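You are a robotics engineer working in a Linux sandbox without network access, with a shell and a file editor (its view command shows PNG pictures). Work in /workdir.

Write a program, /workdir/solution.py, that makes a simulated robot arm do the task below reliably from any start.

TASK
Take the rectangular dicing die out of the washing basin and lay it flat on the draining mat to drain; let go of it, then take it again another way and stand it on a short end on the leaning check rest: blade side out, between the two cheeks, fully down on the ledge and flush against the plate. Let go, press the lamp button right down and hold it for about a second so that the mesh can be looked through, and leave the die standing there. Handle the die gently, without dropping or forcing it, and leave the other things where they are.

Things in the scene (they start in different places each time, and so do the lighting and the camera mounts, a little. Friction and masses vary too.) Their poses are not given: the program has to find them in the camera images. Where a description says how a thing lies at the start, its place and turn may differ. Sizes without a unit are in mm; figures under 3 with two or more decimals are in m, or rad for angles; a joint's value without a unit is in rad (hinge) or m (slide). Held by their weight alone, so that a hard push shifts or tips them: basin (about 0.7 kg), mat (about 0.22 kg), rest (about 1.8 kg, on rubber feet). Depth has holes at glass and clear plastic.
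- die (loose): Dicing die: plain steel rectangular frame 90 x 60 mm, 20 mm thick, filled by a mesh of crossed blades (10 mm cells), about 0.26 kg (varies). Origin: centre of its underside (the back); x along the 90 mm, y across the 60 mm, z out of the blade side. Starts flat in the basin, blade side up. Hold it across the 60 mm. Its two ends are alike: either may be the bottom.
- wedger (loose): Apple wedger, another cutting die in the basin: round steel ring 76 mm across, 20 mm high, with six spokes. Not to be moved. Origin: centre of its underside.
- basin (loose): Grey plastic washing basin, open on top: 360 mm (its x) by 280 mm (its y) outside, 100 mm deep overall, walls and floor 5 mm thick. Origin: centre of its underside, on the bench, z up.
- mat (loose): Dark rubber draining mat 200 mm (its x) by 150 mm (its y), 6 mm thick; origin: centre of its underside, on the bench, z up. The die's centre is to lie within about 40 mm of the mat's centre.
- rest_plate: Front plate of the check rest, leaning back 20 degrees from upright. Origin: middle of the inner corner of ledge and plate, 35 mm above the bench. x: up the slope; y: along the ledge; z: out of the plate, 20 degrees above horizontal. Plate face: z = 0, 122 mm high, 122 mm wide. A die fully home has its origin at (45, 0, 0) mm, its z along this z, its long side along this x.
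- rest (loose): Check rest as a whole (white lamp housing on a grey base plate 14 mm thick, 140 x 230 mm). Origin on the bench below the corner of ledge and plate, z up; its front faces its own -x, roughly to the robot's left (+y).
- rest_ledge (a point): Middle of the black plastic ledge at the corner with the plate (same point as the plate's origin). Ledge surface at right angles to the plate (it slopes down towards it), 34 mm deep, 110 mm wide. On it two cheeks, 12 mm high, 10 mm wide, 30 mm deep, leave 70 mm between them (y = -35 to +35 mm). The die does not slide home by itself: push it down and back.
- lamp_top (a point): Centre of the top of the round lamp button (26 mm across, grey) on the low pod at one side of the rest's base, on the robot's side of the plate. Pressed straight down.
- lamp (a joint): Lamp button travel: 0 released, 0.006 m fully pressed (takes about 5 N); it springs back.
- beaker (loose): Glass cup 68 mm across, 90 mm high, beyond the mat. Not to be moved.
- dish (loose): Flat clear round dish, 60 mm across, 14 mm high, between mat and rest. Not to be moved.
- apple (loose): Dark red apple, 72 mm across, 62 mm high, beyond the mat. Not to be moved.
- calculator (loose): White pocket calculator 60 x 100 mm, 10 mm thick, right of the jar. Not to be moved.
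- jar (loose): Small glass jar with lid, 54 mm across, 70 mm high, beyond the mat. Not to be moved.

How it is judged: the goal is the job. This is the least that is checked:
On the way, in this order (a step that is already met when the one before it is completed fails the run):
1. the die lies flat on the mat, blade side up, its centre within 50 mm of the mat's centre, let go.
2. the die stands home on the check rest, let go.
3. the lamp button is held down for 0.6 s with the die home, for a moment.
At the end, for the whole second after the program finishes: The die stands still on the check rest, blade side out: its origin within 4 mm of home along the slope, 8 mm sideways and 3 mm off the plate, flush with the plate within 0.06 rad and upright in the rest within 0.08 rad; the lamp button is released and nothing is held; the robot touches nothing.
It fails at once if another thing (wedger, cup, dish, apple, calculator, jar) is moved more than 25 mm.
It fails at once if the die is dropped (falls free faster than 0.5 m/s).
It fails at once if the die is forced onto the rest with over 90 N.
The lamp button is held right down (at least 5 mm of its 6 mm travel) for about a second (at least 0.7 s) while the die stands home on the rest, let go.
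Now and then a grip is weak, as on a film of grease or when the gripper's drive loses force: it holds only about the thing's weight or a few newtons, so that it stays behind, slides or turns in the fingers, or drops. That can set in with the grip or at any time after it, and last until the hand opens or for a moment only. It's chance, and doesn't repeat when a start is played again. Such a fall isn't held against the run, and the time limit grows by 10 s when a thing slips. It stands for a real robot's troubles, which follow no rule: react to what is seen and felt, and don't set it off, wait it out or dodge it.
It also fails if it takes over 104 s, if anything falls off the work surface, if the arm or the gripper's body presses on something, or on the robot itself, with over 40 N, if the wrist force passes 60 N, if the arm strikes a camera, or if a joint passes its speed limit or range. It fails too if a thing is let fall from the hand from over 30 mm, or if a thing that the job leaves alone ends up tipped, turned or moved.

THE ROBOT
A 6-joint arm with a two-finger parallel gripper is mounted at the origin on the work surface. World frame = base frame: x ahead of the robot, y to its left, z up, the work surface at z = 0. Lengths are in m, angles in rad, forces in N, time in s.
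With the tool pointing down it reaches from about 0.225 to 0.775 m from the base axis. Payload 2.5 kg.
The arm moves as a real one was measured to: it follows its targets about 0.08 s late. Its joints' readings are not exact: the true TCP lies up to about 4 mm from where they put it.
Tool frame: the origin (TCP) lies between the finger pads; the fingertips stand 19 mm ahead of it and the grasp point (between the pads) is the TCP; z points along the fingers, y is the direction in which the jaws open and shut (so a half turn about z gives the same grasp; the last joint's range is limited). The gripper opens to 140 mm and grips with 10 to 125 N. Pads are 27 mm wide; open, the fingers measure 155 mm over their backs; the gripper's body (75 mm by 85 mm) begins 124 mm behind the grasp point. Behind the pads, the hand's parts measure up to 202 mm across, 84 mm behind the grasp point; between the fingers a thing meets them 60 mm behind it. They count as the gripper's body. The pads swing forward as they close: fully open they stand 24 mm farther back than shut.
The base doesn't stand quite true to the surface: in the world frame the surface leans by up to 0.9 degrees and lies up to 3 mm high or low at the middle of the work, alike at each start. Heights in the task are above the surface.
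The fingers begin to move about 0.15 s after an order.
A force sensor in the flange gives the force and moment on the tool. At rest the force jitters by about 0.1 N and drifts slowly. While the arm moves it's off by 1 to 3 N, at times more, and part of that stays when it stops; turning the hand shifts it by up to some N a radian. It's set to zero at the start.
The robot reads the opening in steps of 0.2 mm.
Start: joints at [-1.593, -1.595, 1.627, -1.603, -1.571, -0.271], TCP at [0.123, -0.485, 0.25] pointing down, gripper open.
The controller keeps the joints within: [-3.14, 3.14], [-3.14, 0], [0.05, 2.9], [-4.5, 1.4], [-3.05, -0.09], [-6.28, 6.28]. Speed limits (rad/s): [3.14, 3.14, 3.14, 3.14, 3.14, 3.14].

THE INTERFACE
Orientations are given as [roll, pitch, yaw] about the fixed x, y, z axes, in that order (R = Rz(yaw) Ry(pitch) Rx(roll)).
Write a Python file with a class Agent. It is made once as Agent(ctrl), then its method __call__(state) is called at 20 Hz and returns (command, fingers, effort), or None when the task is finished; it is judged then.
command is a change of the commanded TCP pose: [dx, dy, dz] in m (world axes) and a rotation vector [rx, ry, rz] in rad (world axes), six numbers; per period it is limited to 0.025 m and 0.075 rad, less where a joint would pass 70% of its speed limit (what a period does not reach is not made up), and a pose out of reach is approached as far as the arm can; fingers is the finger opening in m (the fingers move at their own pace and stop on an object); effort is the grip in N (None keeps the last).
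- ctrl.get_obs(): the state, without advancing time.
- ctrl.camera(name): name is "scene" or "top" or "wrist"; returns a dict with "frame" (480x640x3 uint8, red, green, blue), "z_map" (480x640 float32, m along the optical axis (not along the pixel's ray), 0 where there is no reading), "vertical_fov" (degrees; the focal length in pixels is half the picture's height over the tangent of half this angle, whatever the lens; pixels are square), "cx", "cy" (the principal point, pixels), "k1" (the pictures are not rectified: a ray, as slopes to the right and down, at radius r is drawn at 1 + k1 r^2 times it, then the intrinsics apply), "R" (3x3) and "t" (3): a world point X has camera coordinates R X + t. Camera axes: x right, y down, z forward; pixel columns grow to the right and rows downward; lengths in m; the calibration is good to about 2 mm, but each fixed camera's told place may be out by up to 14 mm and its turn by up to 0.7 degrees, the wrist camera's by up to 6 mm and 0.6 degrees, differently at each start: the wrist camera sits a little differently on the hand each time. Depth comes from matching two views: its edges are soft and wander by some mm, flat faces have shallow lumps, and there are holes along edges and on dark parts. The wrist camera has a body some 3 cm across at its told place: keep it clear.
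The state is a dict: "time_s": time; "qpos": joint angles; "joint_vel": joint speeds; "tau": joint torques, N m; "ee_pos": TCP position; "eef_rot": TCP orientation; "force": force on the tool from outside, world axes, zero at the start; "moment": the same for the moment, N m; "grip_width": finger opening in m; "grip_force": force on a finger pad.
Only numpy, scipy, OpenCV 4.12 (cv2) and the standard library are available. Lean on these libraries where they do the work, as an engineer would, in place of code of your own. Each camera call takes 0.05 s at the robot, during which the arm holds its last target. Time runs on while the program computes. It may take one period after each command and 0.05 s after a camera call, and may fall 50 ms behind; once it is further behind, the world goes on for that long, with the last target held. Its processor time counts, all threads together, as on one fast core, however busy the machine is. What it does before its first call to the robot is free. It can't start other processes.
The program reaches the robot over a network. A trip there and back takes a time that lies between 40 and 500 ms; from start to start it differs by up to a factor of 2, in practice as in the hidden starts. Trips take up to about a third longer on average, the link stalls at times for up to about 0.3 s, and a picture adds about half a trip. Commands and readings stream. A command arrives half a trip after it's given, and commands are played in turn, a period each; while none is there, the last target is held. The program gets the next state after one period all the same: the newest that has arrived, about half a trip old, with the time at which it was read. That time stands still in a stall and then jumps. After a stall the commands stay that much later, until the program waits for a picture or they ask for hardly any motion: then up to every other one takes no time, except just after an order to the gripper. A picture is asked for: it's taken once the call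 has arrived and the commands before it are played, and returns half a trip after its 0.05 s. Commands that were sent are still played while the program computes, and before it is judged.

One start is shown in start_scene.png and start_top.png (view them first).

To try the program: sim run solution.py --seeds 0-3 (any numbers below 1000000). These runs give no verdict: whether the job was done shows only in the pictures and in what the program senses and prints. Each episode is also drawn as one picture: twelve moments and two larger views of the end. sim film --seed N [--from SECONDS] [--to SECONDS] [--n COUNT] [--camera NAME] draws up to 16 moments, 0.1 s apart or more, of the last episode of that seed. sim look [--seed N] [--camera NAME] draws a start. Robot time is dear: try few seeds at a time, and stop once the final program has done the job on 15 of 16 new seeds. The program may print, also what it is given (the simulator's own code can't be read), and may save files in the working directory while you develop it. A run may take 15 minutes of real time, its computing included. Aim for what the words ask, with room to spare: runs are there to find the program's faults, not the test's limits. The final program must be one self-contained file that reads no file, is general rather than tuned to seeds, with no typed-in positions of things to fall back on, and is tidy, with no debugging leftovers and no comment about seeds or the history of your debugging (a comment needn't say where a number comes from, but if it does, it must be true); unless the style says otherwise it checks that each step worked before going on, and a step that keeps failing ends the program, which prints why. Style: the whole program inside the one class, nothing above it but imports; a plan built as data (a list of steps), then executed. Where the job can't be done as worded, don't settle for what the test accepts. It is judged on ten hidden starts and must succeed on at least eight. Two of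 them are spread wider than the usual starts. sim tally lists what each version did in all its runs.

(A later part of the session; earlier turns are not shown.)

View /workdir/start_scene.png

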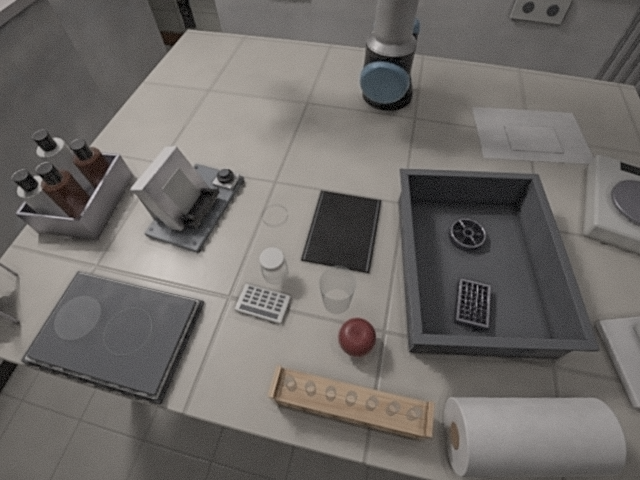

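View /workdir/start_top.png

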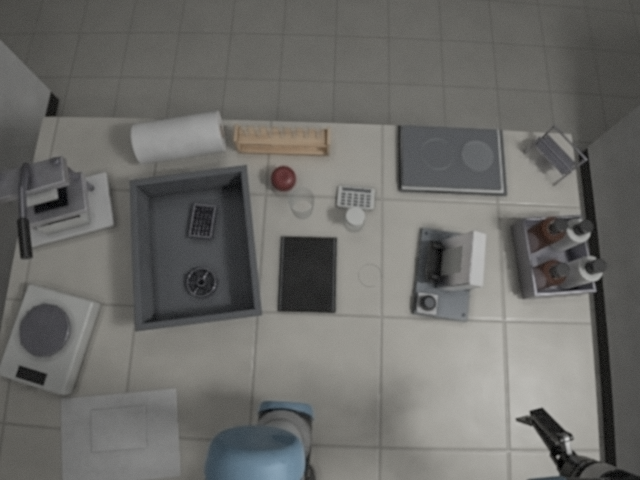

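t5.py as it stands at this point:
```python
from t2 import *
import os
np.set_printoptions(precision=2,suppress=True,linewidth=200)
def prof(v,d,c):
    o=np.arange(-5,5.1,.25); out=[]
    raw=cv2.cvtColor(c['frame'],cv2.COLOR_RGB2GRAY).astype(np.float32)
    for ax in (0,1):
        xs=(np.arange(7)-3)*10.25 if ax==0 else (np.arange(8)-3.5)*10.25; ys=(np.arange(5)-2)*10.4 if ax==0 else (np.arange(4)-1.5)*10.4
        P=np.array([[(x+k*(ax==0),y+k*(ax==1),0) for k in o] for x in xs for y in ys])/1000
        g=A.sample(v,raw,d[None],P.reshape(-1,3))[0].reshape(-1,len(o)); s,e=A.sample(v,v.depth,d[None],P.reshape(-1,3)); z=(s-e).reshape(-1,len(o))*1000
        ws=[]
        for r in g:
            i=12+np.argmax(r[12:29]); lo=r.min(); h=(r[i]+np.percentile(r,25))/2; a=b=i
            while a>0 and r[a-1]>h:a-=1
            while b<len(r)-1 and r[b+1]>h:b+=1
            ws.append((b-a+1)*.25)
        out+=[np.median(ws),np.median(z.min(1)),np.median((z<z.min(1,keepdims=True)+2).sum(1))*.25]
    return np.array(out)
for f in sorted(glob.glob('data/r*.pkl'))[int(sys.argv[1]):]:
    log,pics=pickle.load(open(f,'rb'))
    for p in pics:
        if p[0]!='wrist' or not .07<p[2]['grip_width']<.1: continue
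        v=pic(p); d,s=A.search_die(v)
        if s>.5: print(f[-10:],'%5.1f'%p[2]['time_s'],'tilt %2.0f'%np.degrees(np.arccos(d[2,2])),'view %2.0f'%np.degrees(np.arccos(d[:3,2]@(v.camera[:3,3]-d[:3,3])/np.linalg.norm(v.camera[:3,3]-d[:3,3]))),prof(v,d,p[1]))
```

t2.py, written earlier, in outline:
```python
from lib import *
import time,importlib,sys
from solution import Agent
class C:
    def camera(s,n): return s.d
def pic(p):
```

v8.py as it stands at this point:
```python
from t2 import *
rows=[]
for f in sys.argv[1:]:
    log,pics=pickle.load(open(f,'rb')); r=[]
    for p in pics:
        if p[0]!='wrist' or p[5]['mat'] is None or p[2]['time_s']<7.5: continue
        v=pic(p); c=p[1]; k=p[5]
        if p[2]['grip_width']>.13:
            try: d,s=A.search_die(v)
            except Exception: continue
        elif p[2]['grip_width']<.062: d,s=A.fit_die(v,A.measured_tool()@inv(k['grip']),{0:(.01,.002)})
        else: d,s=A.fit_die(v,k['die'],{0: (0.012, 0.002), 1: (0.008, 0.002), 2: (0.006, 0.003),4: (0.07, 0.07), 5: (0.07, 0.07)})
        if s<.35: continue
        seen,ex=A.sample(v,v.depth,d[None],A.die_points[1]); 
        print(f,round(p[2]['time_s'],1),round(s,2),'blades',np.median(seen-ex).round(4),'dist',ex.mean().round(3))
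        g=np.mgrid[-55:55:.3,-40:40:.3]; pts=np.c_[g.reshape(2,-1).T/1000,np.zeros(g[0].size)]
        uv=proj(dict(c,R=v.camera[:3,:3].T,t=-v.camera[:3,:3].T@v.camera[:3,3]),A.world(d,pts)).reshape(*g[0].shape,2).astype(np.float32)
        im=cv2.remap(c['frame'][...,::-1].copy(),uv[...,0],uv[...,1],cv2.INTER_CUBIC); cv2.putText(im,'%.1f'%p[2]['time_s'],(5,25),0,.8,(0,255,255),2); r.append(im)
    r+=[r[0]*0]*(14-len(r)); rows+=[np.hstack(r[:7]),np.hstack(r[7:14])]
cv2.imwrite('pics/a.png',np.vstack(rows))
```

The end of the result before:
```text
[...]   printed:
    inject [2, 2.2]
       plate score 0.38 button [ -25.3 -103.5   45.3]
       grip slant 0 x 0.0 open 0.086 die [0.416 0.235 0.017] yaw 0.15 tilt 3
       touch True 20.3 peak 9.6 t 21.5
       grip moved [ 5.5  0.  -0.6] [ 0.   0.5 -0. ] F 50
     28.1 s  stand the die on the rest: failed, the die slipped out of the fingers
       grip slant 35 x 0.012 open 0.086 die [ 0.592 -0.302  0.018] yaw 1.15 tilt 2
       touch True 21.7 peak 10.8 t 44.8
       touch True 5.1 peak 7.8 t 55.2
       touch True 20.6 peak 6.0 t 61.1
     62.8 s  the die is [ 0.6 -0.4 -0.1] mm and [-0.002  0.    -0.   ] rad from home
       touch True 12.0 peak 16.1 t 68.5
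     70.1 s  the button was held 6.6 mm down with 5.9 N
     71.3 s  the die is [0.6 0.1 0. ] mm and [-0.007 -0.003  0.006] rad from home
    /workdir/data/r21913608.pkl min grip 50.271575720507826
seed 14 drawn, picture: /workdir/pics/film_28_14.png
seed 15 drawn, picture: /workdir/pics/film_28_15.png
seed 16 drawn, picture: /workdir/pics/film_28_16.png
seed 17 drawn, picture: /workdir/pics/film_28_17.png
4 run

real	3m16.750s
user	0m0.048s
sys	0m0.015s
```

```bash
cd /workdir; python3 v8.py data/r21918926.pkl 2>&1 | tail -3; python3 - <<'E'
import re
s=open('v8.py').read().replace("r+=[r[0]*0]*(14-len(r)); rows+=[np.hstack(r[:7]),np.hstack(r[7:14])]","r+=[r[0]*0]*(21-len(r)); rows+=[np.hstack(r[i:i+7]) for i in(0,7,14)]")
open('v8.py','w').write(s)
E
python3 v8.py data/r21918926.pkl >/dev/null; python3 t5.py -4
```

View /workdir/pics/a.png

```text
data/r21918926.pkl 93.3 0.83 blades 0.0045 dist 0.385
data/r21918926.pkl 95.4 0.92 blades 0.002 dist 0.267
data/r21918926.pkl 101.2 0.66 blades 0.0023 dist 0.219
910984.pkl  10.7 tilt  2 view 16 [1.   4.56 2.25 1.5  6.07 2.12]
910984.pkl  22.0 tilt  1 view 19 [1.   3.74 2.25 1.75 7.03 2.25]
910984.pkl  44.6 tilt 70 view 23 [1.25 3.03 2.75 1.75 6.28 2.5 ]
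910984.pkl  52.4 tilt 70 view 19 [1.25 4.07 2.75 1.75 6.98 2.25]
912113.pkl  10.8 tilt  1 view 17 [1.   3.94 2.25 1.5  7.18 2.  ]
912113.pkl  21.4 tilt  1 view 17 [1.25 4.27 2.25 1.5  6.88 2.12]
912113.pkl  33.9 tilt  1 view 20 [1.   4.11 2.5  1.75 7.02 2.25]
912113.pkl  51.5 tilt 73 view 21 [1.25 2.45 2.75 1.5  7.61 2.25]
912113.pkl  59.7 tilt 73 view 20 [1.25 3.15 2.75 1.75 7.36 2.25]
913608.pkl  10.4 tilt  2 view 17 [1.25 3.99 2.25 1.75 6.63 2.  ]
913608.pkl  23.5 tilt  1 view 21 [1.25 3.74 2.75 2.   6.63 2.25]
913608.pkl  32.8 tilt  0 view 17 [1.5  3.92 2.25 1.5  6.31 2.  ]
913608.pkl  46.3 tilt  2 view 19 [1.5  2.65 2.5  2.   6.33 2.12]
913608.pkl  62.8 tilt 71 view 22 [1.5  3.67 2.5  2.   6.38 2.25]
913608.pkl  71.3 tilt 71 view 21 [1.75 3.7  2.5  2.25 6.61 2.25]
918926.pkl  10.7 tilt  1 view 18 [1.   4.72 2.5  1.5  6.51 2.  ]
918926.pkl  22.9 tilt  1 view 20 [1.   4.55 2.5  1.62 6.93 2.25]
918926.pkl  27.6 tilt  1 view 30 [1.5  2.8  3.   1.75 5.75 2.75]
918926.pkl  43.4 tilt 90 view 31 [1.25 2.71 3.25 2.75 3.92 2.5 ]
918926.pkl  56.5 tilt  1 view 20 [2.   2.91 2.5  2.5  4.54 2.  ]
918926.pkl  61.1 tilt  1 view 29 [2.   2.54 3.   2.5  3.89 2.5 ]
918926.pkl  77.0 tilt 90 view 31 [2.   2.72 3.   3.75 5.5  2.88]
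918926.pkl  90.9 tilt  1 view 20 [1.25 4.22 2.5  1.75 6.45 2.25]
918926.pkl  95.4 tilt  1 view 29 [1.   3.34 3.   1.62 6.04 2.5 ]
```

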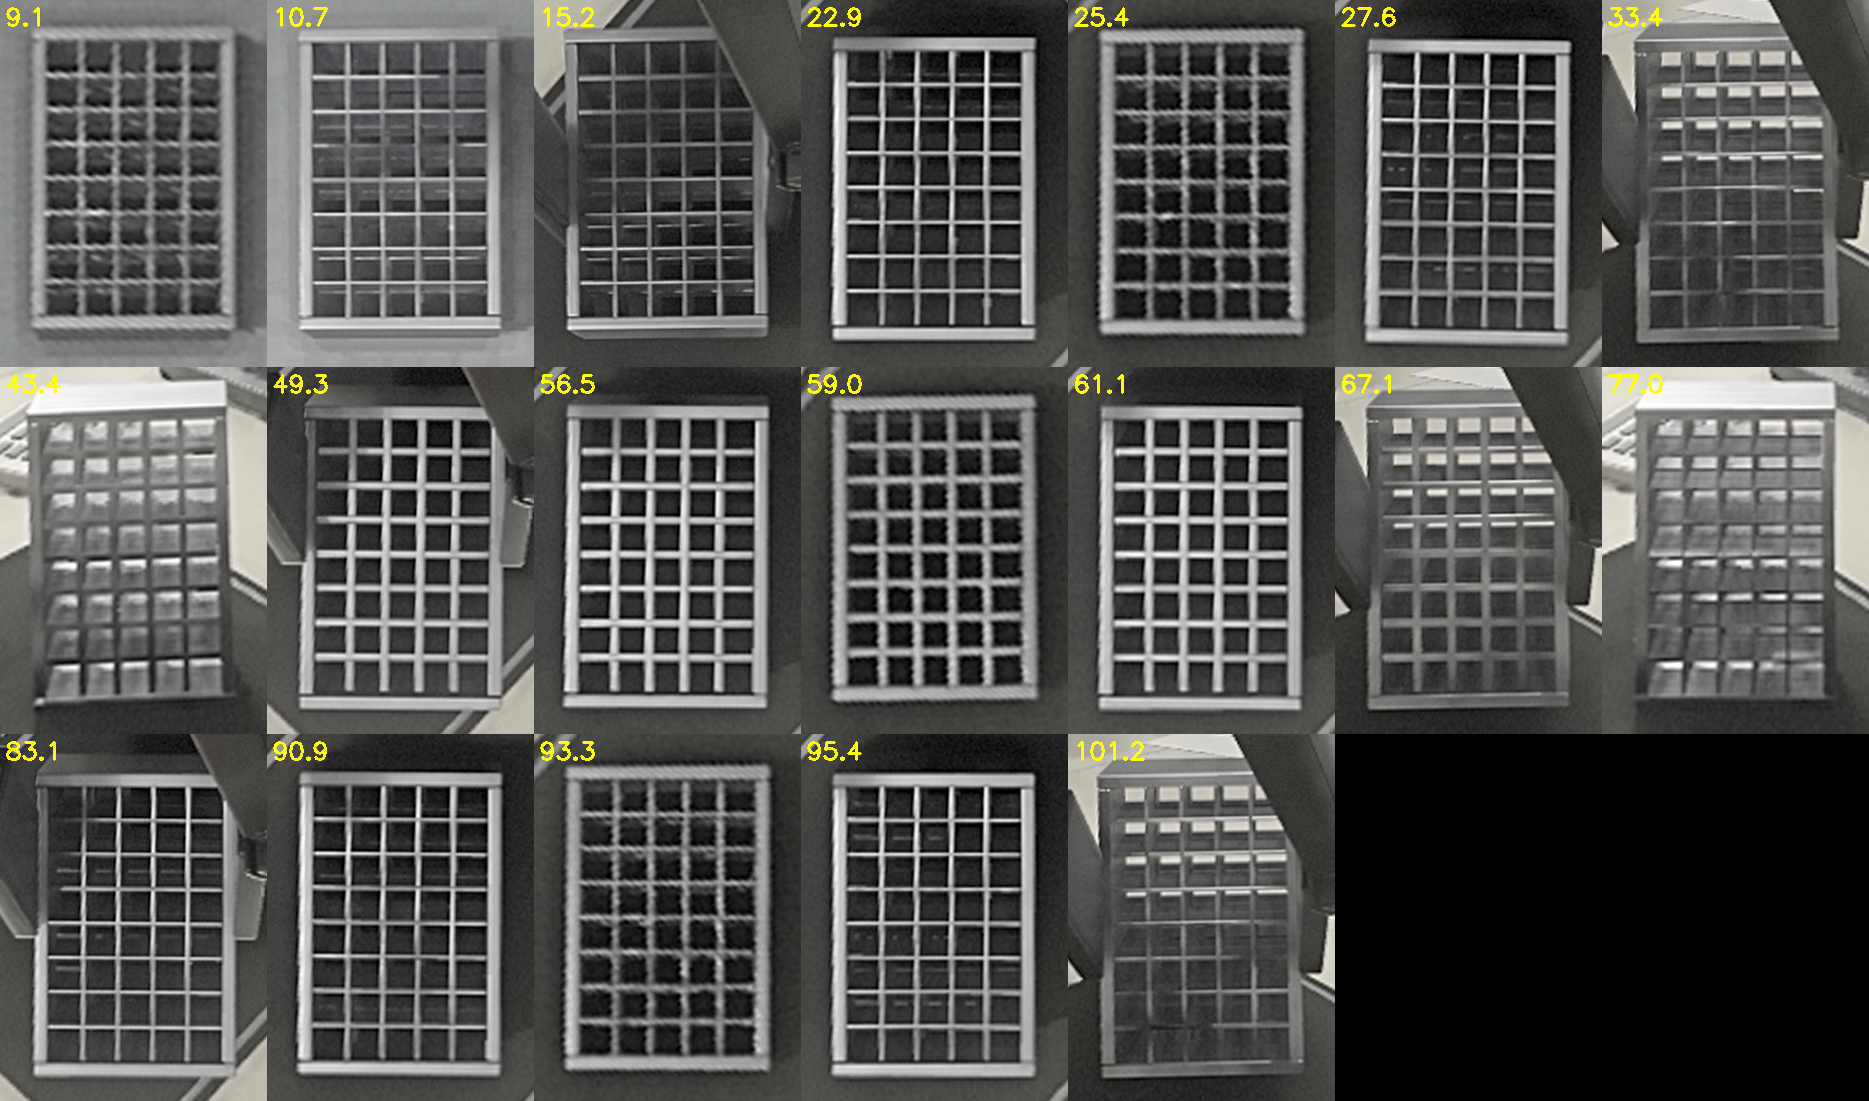

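```bash
cd /workdir; cat > t6.py <<'E'
from t2 import *
A.mishap=True; n=0
for f in sorted(glob.glob('data/r*.pkl'))[2:]:
    log,pics=pickle.load(open(f,'rb'))
    for p in pics:
        if p[0]!='wrist' or not .07<p[2]['grip_width']<.1: continue
        v=pic(p); A.mat=p[5]['mat']; A.die=p[5]['die']
        try: A.refit_die(v)
        except Exception as e: print(f,p[2]['time_s'],e); continue
        n+=1
        if A.shows_back(v): print(f,p[2]['time_s'],'BACK')
print(n)
log,pics=pickle.load(open('data/r21918926.pkl','rb'))
for st,t,o,h in log:
    if h and st['grip_force']<45: print(round(st['time_s'],2),round(st['grip_force'],1),end=' | ')
print()
log,pics=pickle.load(open('data/r21910984.pkl','rb'))
for st,t,o,h in log[::2]:
    if 26<st['time_s']<35: print(round(st['time_s'],2),st['force'].round(1),st['ee_pos'].round(4),(st['ee_pos']-t[:3]).round(4),round(st['grip_width'],4),round(st['grip_force']))
E
python3 t6.py; sim film --seed 15 --from 14.2 --to 23 --n 12 --camera top
```

View /workdir/pics/part_6_15.png

```text
data/r21823650.pkl 29.3083 BACK
data/r21824195.pkl 11.9417 BACK
data/r21883202.pkl 48.3583 BACK
data/r21883202.pkl 61.15 BACK
data/r21883202.pkl 76.275 BACK
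data/r21883202.pkl 83.575 BACK
data/r21918926.pkl 43.3833 BACK
data/r21918926.pkl 56.5333 BACK
data/r21918926.pkl 61.1417 BACK
73
45.46 14.2 | 45.52 10.7 | 45.57 10.3 | 45.62 10.3 | 
26.03 [-0.2  5.7 -4.5] [ 0.4996 -0.3118  0.1342] [-0.0013  0.0091 -0.0013] 0.0575 50
26.13 [-0.2  6.6 -4.8] [ 0.5003 -0.3177  0.1346] [-0.0006  0.0032 -0.0008] 0.0575 50
26.23 [ 0.6  5.9 -4.1] [ 0.5006 -0.3203  0.1349] [-0.0003  0.0006 -0.0006] 0.0575 50
26.33 [ 0.6  6.9 -4.2] [ 0.5007 -0.3207  0.135 ] [-0.0004  0.0016  0.0005] 0.0575 50
26.63 [ 0.2  6.5 -4.1] [ 0.5008 -0.3208  0.1351] [-0.0019  0.0105  0.0064] 0.0575 50
26.73 [ 0.7  7.9 -3.7] [ 0.5012 -0.3224  0.1342] [-0.0036  0.021   0.0134] 0.0575 50
26.82 [ 0.9  7.3 -3.1] [ 0.5025 -0.3293  0.1298] [-0.0038  0.023   0.0148] 0.0575 50
26.93 [ 0.3  6.1 -5. ] [ 0.5045 -0.3416  0.1216] [-0.0021  0.0121  0.0076] 0.0575 50
27.03 [ 0.1  6.  -4.7] [ 0.5058 -0.3504  0.1156] [-0.0008  0.0033  0.0016] 0.0575 50
27.12 [ 0.1  6.2 -4.1] [ 0.5062 -0.3533  0.1137] [-0.0004  0.0005 -0.0003] 0.0575 50
27.43 [ 0.4  6.1 -2.1] [ 0.5066 -0.3537  0.114 ] [-0.0006  0.0034  0.0011] 0.063 0
27.53 [ 0.1  6.6 -1.7] [ 0.5066 -0.3539  0.1139] [-0.0011  0.0066  0.0022] 0.063 0
27.62 [ 0.6  6.7 -1.8] [ 0.5071 -0.3563  0.1132] [-0.0006  0.0042  0.0015] 0.063 0
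27.73 [-5.  21.3 15.2] [ 0.5082 -0.3599  0.113 ] [0.0004 0.0006 0.0013] 0.0568 50
27.83 [-5.4 22.4 15.3] [ 0.5083 -0.3604  0.113 ] [0.0006 0.0002 0.0013] 0.0568 50
27.93 [-5.5 21.6 14.8] [ 0.5083 -0.3604  0.113 ] [0.0005 0.0003 0.0014] 0.0568 50
28.03 [-5.6 21.2 14.6] [ 0.5083 -0.3604  0.1131] [0.0004 0.0006 0.0015] 0.0568 50
28.13 [-7.2 24.8 16.8] [ 0.5083 -0.3605  0.113 ] [0.0006 0.0001 0.0013] 0.0568 50
28.23 [-5.7 22.7 16.4] [ 0.5084 -0.3608  0.113 ] [ 0.0007 -0.0003  0.0013] 0.0568 50
28.32 [-1.6 15.2 10.7] [ 0.5085 -0.3607  0.1131] [ 0.0007 -0.0002  0.0014] 0.0568 49
28.43 [-0.2 13.1  9.6] [ 0.5084 -0.3606  0.1131] [ 0.0006 -0.0001  0.0014] 0.0568 49
28.53 [-0.4 13.3 10. ] [ 0.5084 -0.3607  0.1131] [ 0.0007 -0.0001  0.0014] 0.0568 49
28.63 [-0.2 13.5  9.8] [ 0.5084 -0.3607  0.1131] [ 0.0006 -0.0001  0.0014] 0.0568 49
28.73 [-0.2 13.4 10. ] [ 0.5084 -0.3607  0.1131] [ 0.0007 -0.0002  0.0014] 0.0568 49
28.82 [-0.3 13.7  9.8] [ 0.5084 -0.3607  0.1131] [ 0.0006 -0.0002  0.0014] 0.0568 49
28.93 [-0.3 13.3 10. ] [ 0.5084 -0.3607  0.1131] [ 0.0007 -0.0001  0.0014] 0.0568 49
29.03 [-0.2 13.3 10. ] [ 0.5084 -0.3607  0.1131] [ 0.0006 -0.0001  0.0014] 0.0568 49
29.12 [-0.2 13.6  9.9] [ 0.5084 -0.3607  0.1131] [ 0.0006 -0.0001  0.0014] 0.0568 49
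29.22 [-0.2 13.3 10.2] [ 0.5084 -0.3607  0.1131] [ 0.0006 -0.0001  0.0014] 0.0568 49
29.33 [-0.2 13.6  9.9] [ 0.5084 -0.3607  0.1131] [ 0.0006 -0.0001  0.0014] 0.0568 49
29.43 [-0.2 13.7 10. ] [ 0.5084 -0.3607  0.1131] [ 0.0007 -0.0001  0.0014] 0.0568 49
29.53 [-0.4 13.7  9.8] [ 0.5084 -0.3607  0.1131] [ 0.0007 -0.0001  0.0014] 0.0568 49
29.63 [-0.4 13.1 10. ] [ 0.5084 -0.3607  0.1131] [ 0.0007 -0.0002  0.0014] 0.0568 49
29.73 [-0.2 13.3  9.8] [ 0.5084 -0.3607  0.1131] [ 0.0007 -0.0001  0.0014] 0.0568 49
29.83 [-0.7 13.8  9.8] [ 0.5084 -0.3607  0.1131] [ 0.0006 -0.0001  0.0014] 0.0568 49
29.93 [-0.2 13.7 10.1] [ 0.5084 -0.3607  0.1131] [ 0.0006 -0.0001  0.0014] 0.0568 49
30.03 [-0.2 13.5  9.8] [ 0.5084 -0.3607  0.1131] [ 0.0006 -0.0001  0.0014] 0.0568 49
30.12 [-0.5 13.4  9.8] [ 0.5084 -0.3607  0.1131] [ 0.0007 -0.0001  0.0014] 0.0568 49
30.23 [-0.1 13.4  9.7] [ 0.5084 -0.3607  0.1131] [ 0.0006 -0.0002  0.0014] 0.0568 49
30.32 [-0.4 13.6 10. ] [ 0.5084 -0.3607  0.1131] [ 0.0006 -0.0001  0.0014] 0.0568 49
30.43 [-0.5 13.4 10. ] [ 0.5084 -0.3607  0.1131] [ 0.      0.     -0.0057] 0.0568 49
30.52 [ 0.1 12.7  9. ] [ 0.5084 -0.3607  0.1131] [-0.      0.     -0.0157] 0.0568 49
30.62 [-0.5  5.3 -5.5] [ 0.5077 -0.3603  0.1143] [ 0.0005 -0.0057 -0.0192] 0.0566 50
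30.72 [-0.1  5.6 -4. ] [ 0.5076 -0.3603  0.1224] [ 0.0028 -0.019  -0.0122] 0.0566 50
30.83 [-0.3  4.1 -2.4] [ 0.5069 -0.3564  0.131 ] [ 0.0047 -0.0284 -0.0047] 0.0566 50
30.93 [-1.5  4.7 -3.8] [ 0.5047 -0.345   0.1326] [ 0.0036 -0.0229 -0.0035] 0.0566 50
31.03 [ 0.6  7.3 -4.1] [ 0.5022 -0.3315  0.1337] [ 0.0011 -0.0095 -0.0025] 0.0566 50
31.13 [-0.1  7.3 -3.6] [ 0.5008 -0.3231  0.1345] [-0.0003 -0.0011 -0.0017] 0.0566 50
31.23 [-0.4  6.  -3.9] [ 0.5005 -0.3217  0.1346] [-0.0006  0.0003 -0.0016] 0.0566 50
31.33 [-0.5  5.9 -4. ] [ 0.5004 -0.3217  0.1345] [-0.0007  0.0003 -0.0017] 0.0566 50
31.43 [-0.6  6.  -4.1] [ 0.5003 -0.3217  0.1345] [-0.0007  0.0003 -0.0017] 0.0566 50
31.53 [-0.4  6.  -3.7] [ 0.5003 -0.3217  0.1345] [-0.0007  0.0003 -0.0017] 0.0566 50
31.62 [-0.4  6.1 -3.8] [ 0.5003 -0.3217  0.1344] [-0.0008  0.0003 -0.0017] 0.0566 50
31.73 [-0.3  6.  -3.9] [ 0.5003 -0.3217  0.1344] [-0.0008  0.0003 -0.0017] 0.0566 50
31.83 [-0.3  6.2 -4. ] [ 0.5003 -0.3217  0.1345] [-0.0007  0.0003 -0.0017] 0.0566 50
31.93 [-0.3  5.9 -3.7] [ 0.5003 -0.3217  0.1344] [-0.0008  0.0003 -0.0017] 0.0566 50
32.03 [-0.1  6.1 -4. ] [ 0.5003 -0.3217  0.1344] [-0.0008  0.0003 -0.0017] 0.0566 50
32.13 [-0.3  5.9 -3.9] [ 0.5003 -0.3217  0.1344] [-0.0008  0.0003 -0.0017] 0.0566 50
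32.23 [-0.2  6.  -3.8] [ 0.5003 -0.3217  0.1345] [-0.0007  0.0003 -0.0017] 0.0566 50
32.33 [-0.3  6.  -4.1] [ 0.5003 -0.3217  0.1344] [-0.0008  0.0003 -0.0017] 0.0566 50
32.43 [-0.5  6.2 -4.1] [ 0.5003 -0.3217  0.1344] [-0.0008  0.0003 -0.0017] 0.0566 50
32.52 [-0.3  5.9 -3.9] [ 0.5003 -0.3217  0.1344] [-0.0008  0.0003 -0.0017] 0.0566 50
32.63 [-0.4  5.8 -3.8] [ 0.5003 -0.3217  0.1344] [-0.0008  0.0003 -0.0017] 0.0566 50
32.73 [-0.2  5.8 -3.9] [ 0.5003 -0.3217  0.1344] [-0.0008  0.0003 -0.0017] 0.0566 50
32.83 [-0.3  6.  -3.9] [ 0.5003 -0.3217  0.1345] [-0.0008  0.0003 -0.0017] 0.0566 50
32.93 [-0.1  5.8 -3.9] [ 0.5003 -0.3217  0.1344] [-0.0008  0.0003 -0.0017] 0.0566 50
33.03 [-0.3  5.8 -3.9] [ 0.5003 -0.3217  0.1344] [-0.      0.     -0.0052] 0.0566 50
33.12 [-0.3  6.  -4.3] [ 0.5003 -0.3217  0.1345] [-0.      0.     -0.0148] 0.0566 50
33.23 [ 0.1  6.7 -5.4] [ 0.5002 -0.3216  0.1377] [-0.0003  0.0002 -0.0128] 0.0566 50
33.33 [-0.1  6.  -4.5] [ 0.5003 -0.3217  0.1456] [-0.0006  0.0002  0.0043] 0.0566 50
33.42 [-0.1  6.  -2.4] [ 0.5007 -0.322   0.1512] [-0.0004  0.0001  0.0151] 0.0566 50
33.53 [-0.2  6.2 -3.9] [ 0.5009 -0.322   0.1442] [-0.0001  0.      0.0081] 0.0566 50
33.63 [ 0.1  5.9 -5. ] [ 0.5009 -0.3219  0.1373] [-0.0001  0.0001  0.0012] 0.0566 50
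33.73 [-0.   5.6 -4.1] [ 0.501 -0.322  0.136] [-0.0001  0.     -0.0001] 0.0566 50
34.04 [-0.1  5.6 -3.9] [ 0.5011 -0.322   0.1361] [-0.001   0.0058 -0.0003] 0.0566 50
34.14 [-0.5  6.4 -4.2] [ 0.5012 -0.3224  0.1361] [-0.0031  0.0175 -0.0007] 0.0566 50
34.23 [ 0.2  7.9 -4.3] [ 0.502  -0.3266  0.1363] [-0.004   0.0233 -0.001 ] 0.0566 50
34.34 [-0.2  6.8 -2.3] [ 0.5041 -0.3383  0.1369] [-0.0022  0.0132 -0.0005] 0.0566 50
34.44 [ 0.8  5.1 -3.7] [ 0.5056 -0.3475  0.1372] [-0.0007  0.004  -0.0001] 0.0566 50
34.54 [-0.1  6.3 -3.7] [ 0.5061 -0.3513  0.1373] [-0.0001  0.0002 -0.    ] 0.0566 50
34.83 [ 0.2  6.5 -4.1] [ 0.5063 -0.3515  0.1373] [-0.0006  0.0032  0.0013] 0.0566 50
34.9 [-0.2  6.7 -4.2] [ 0.5063 -0.3515  0.1373] [-0.0011  0.0064  0.0026] 0.0566 50
picture: /workdir/pics/part_6_15.png
```

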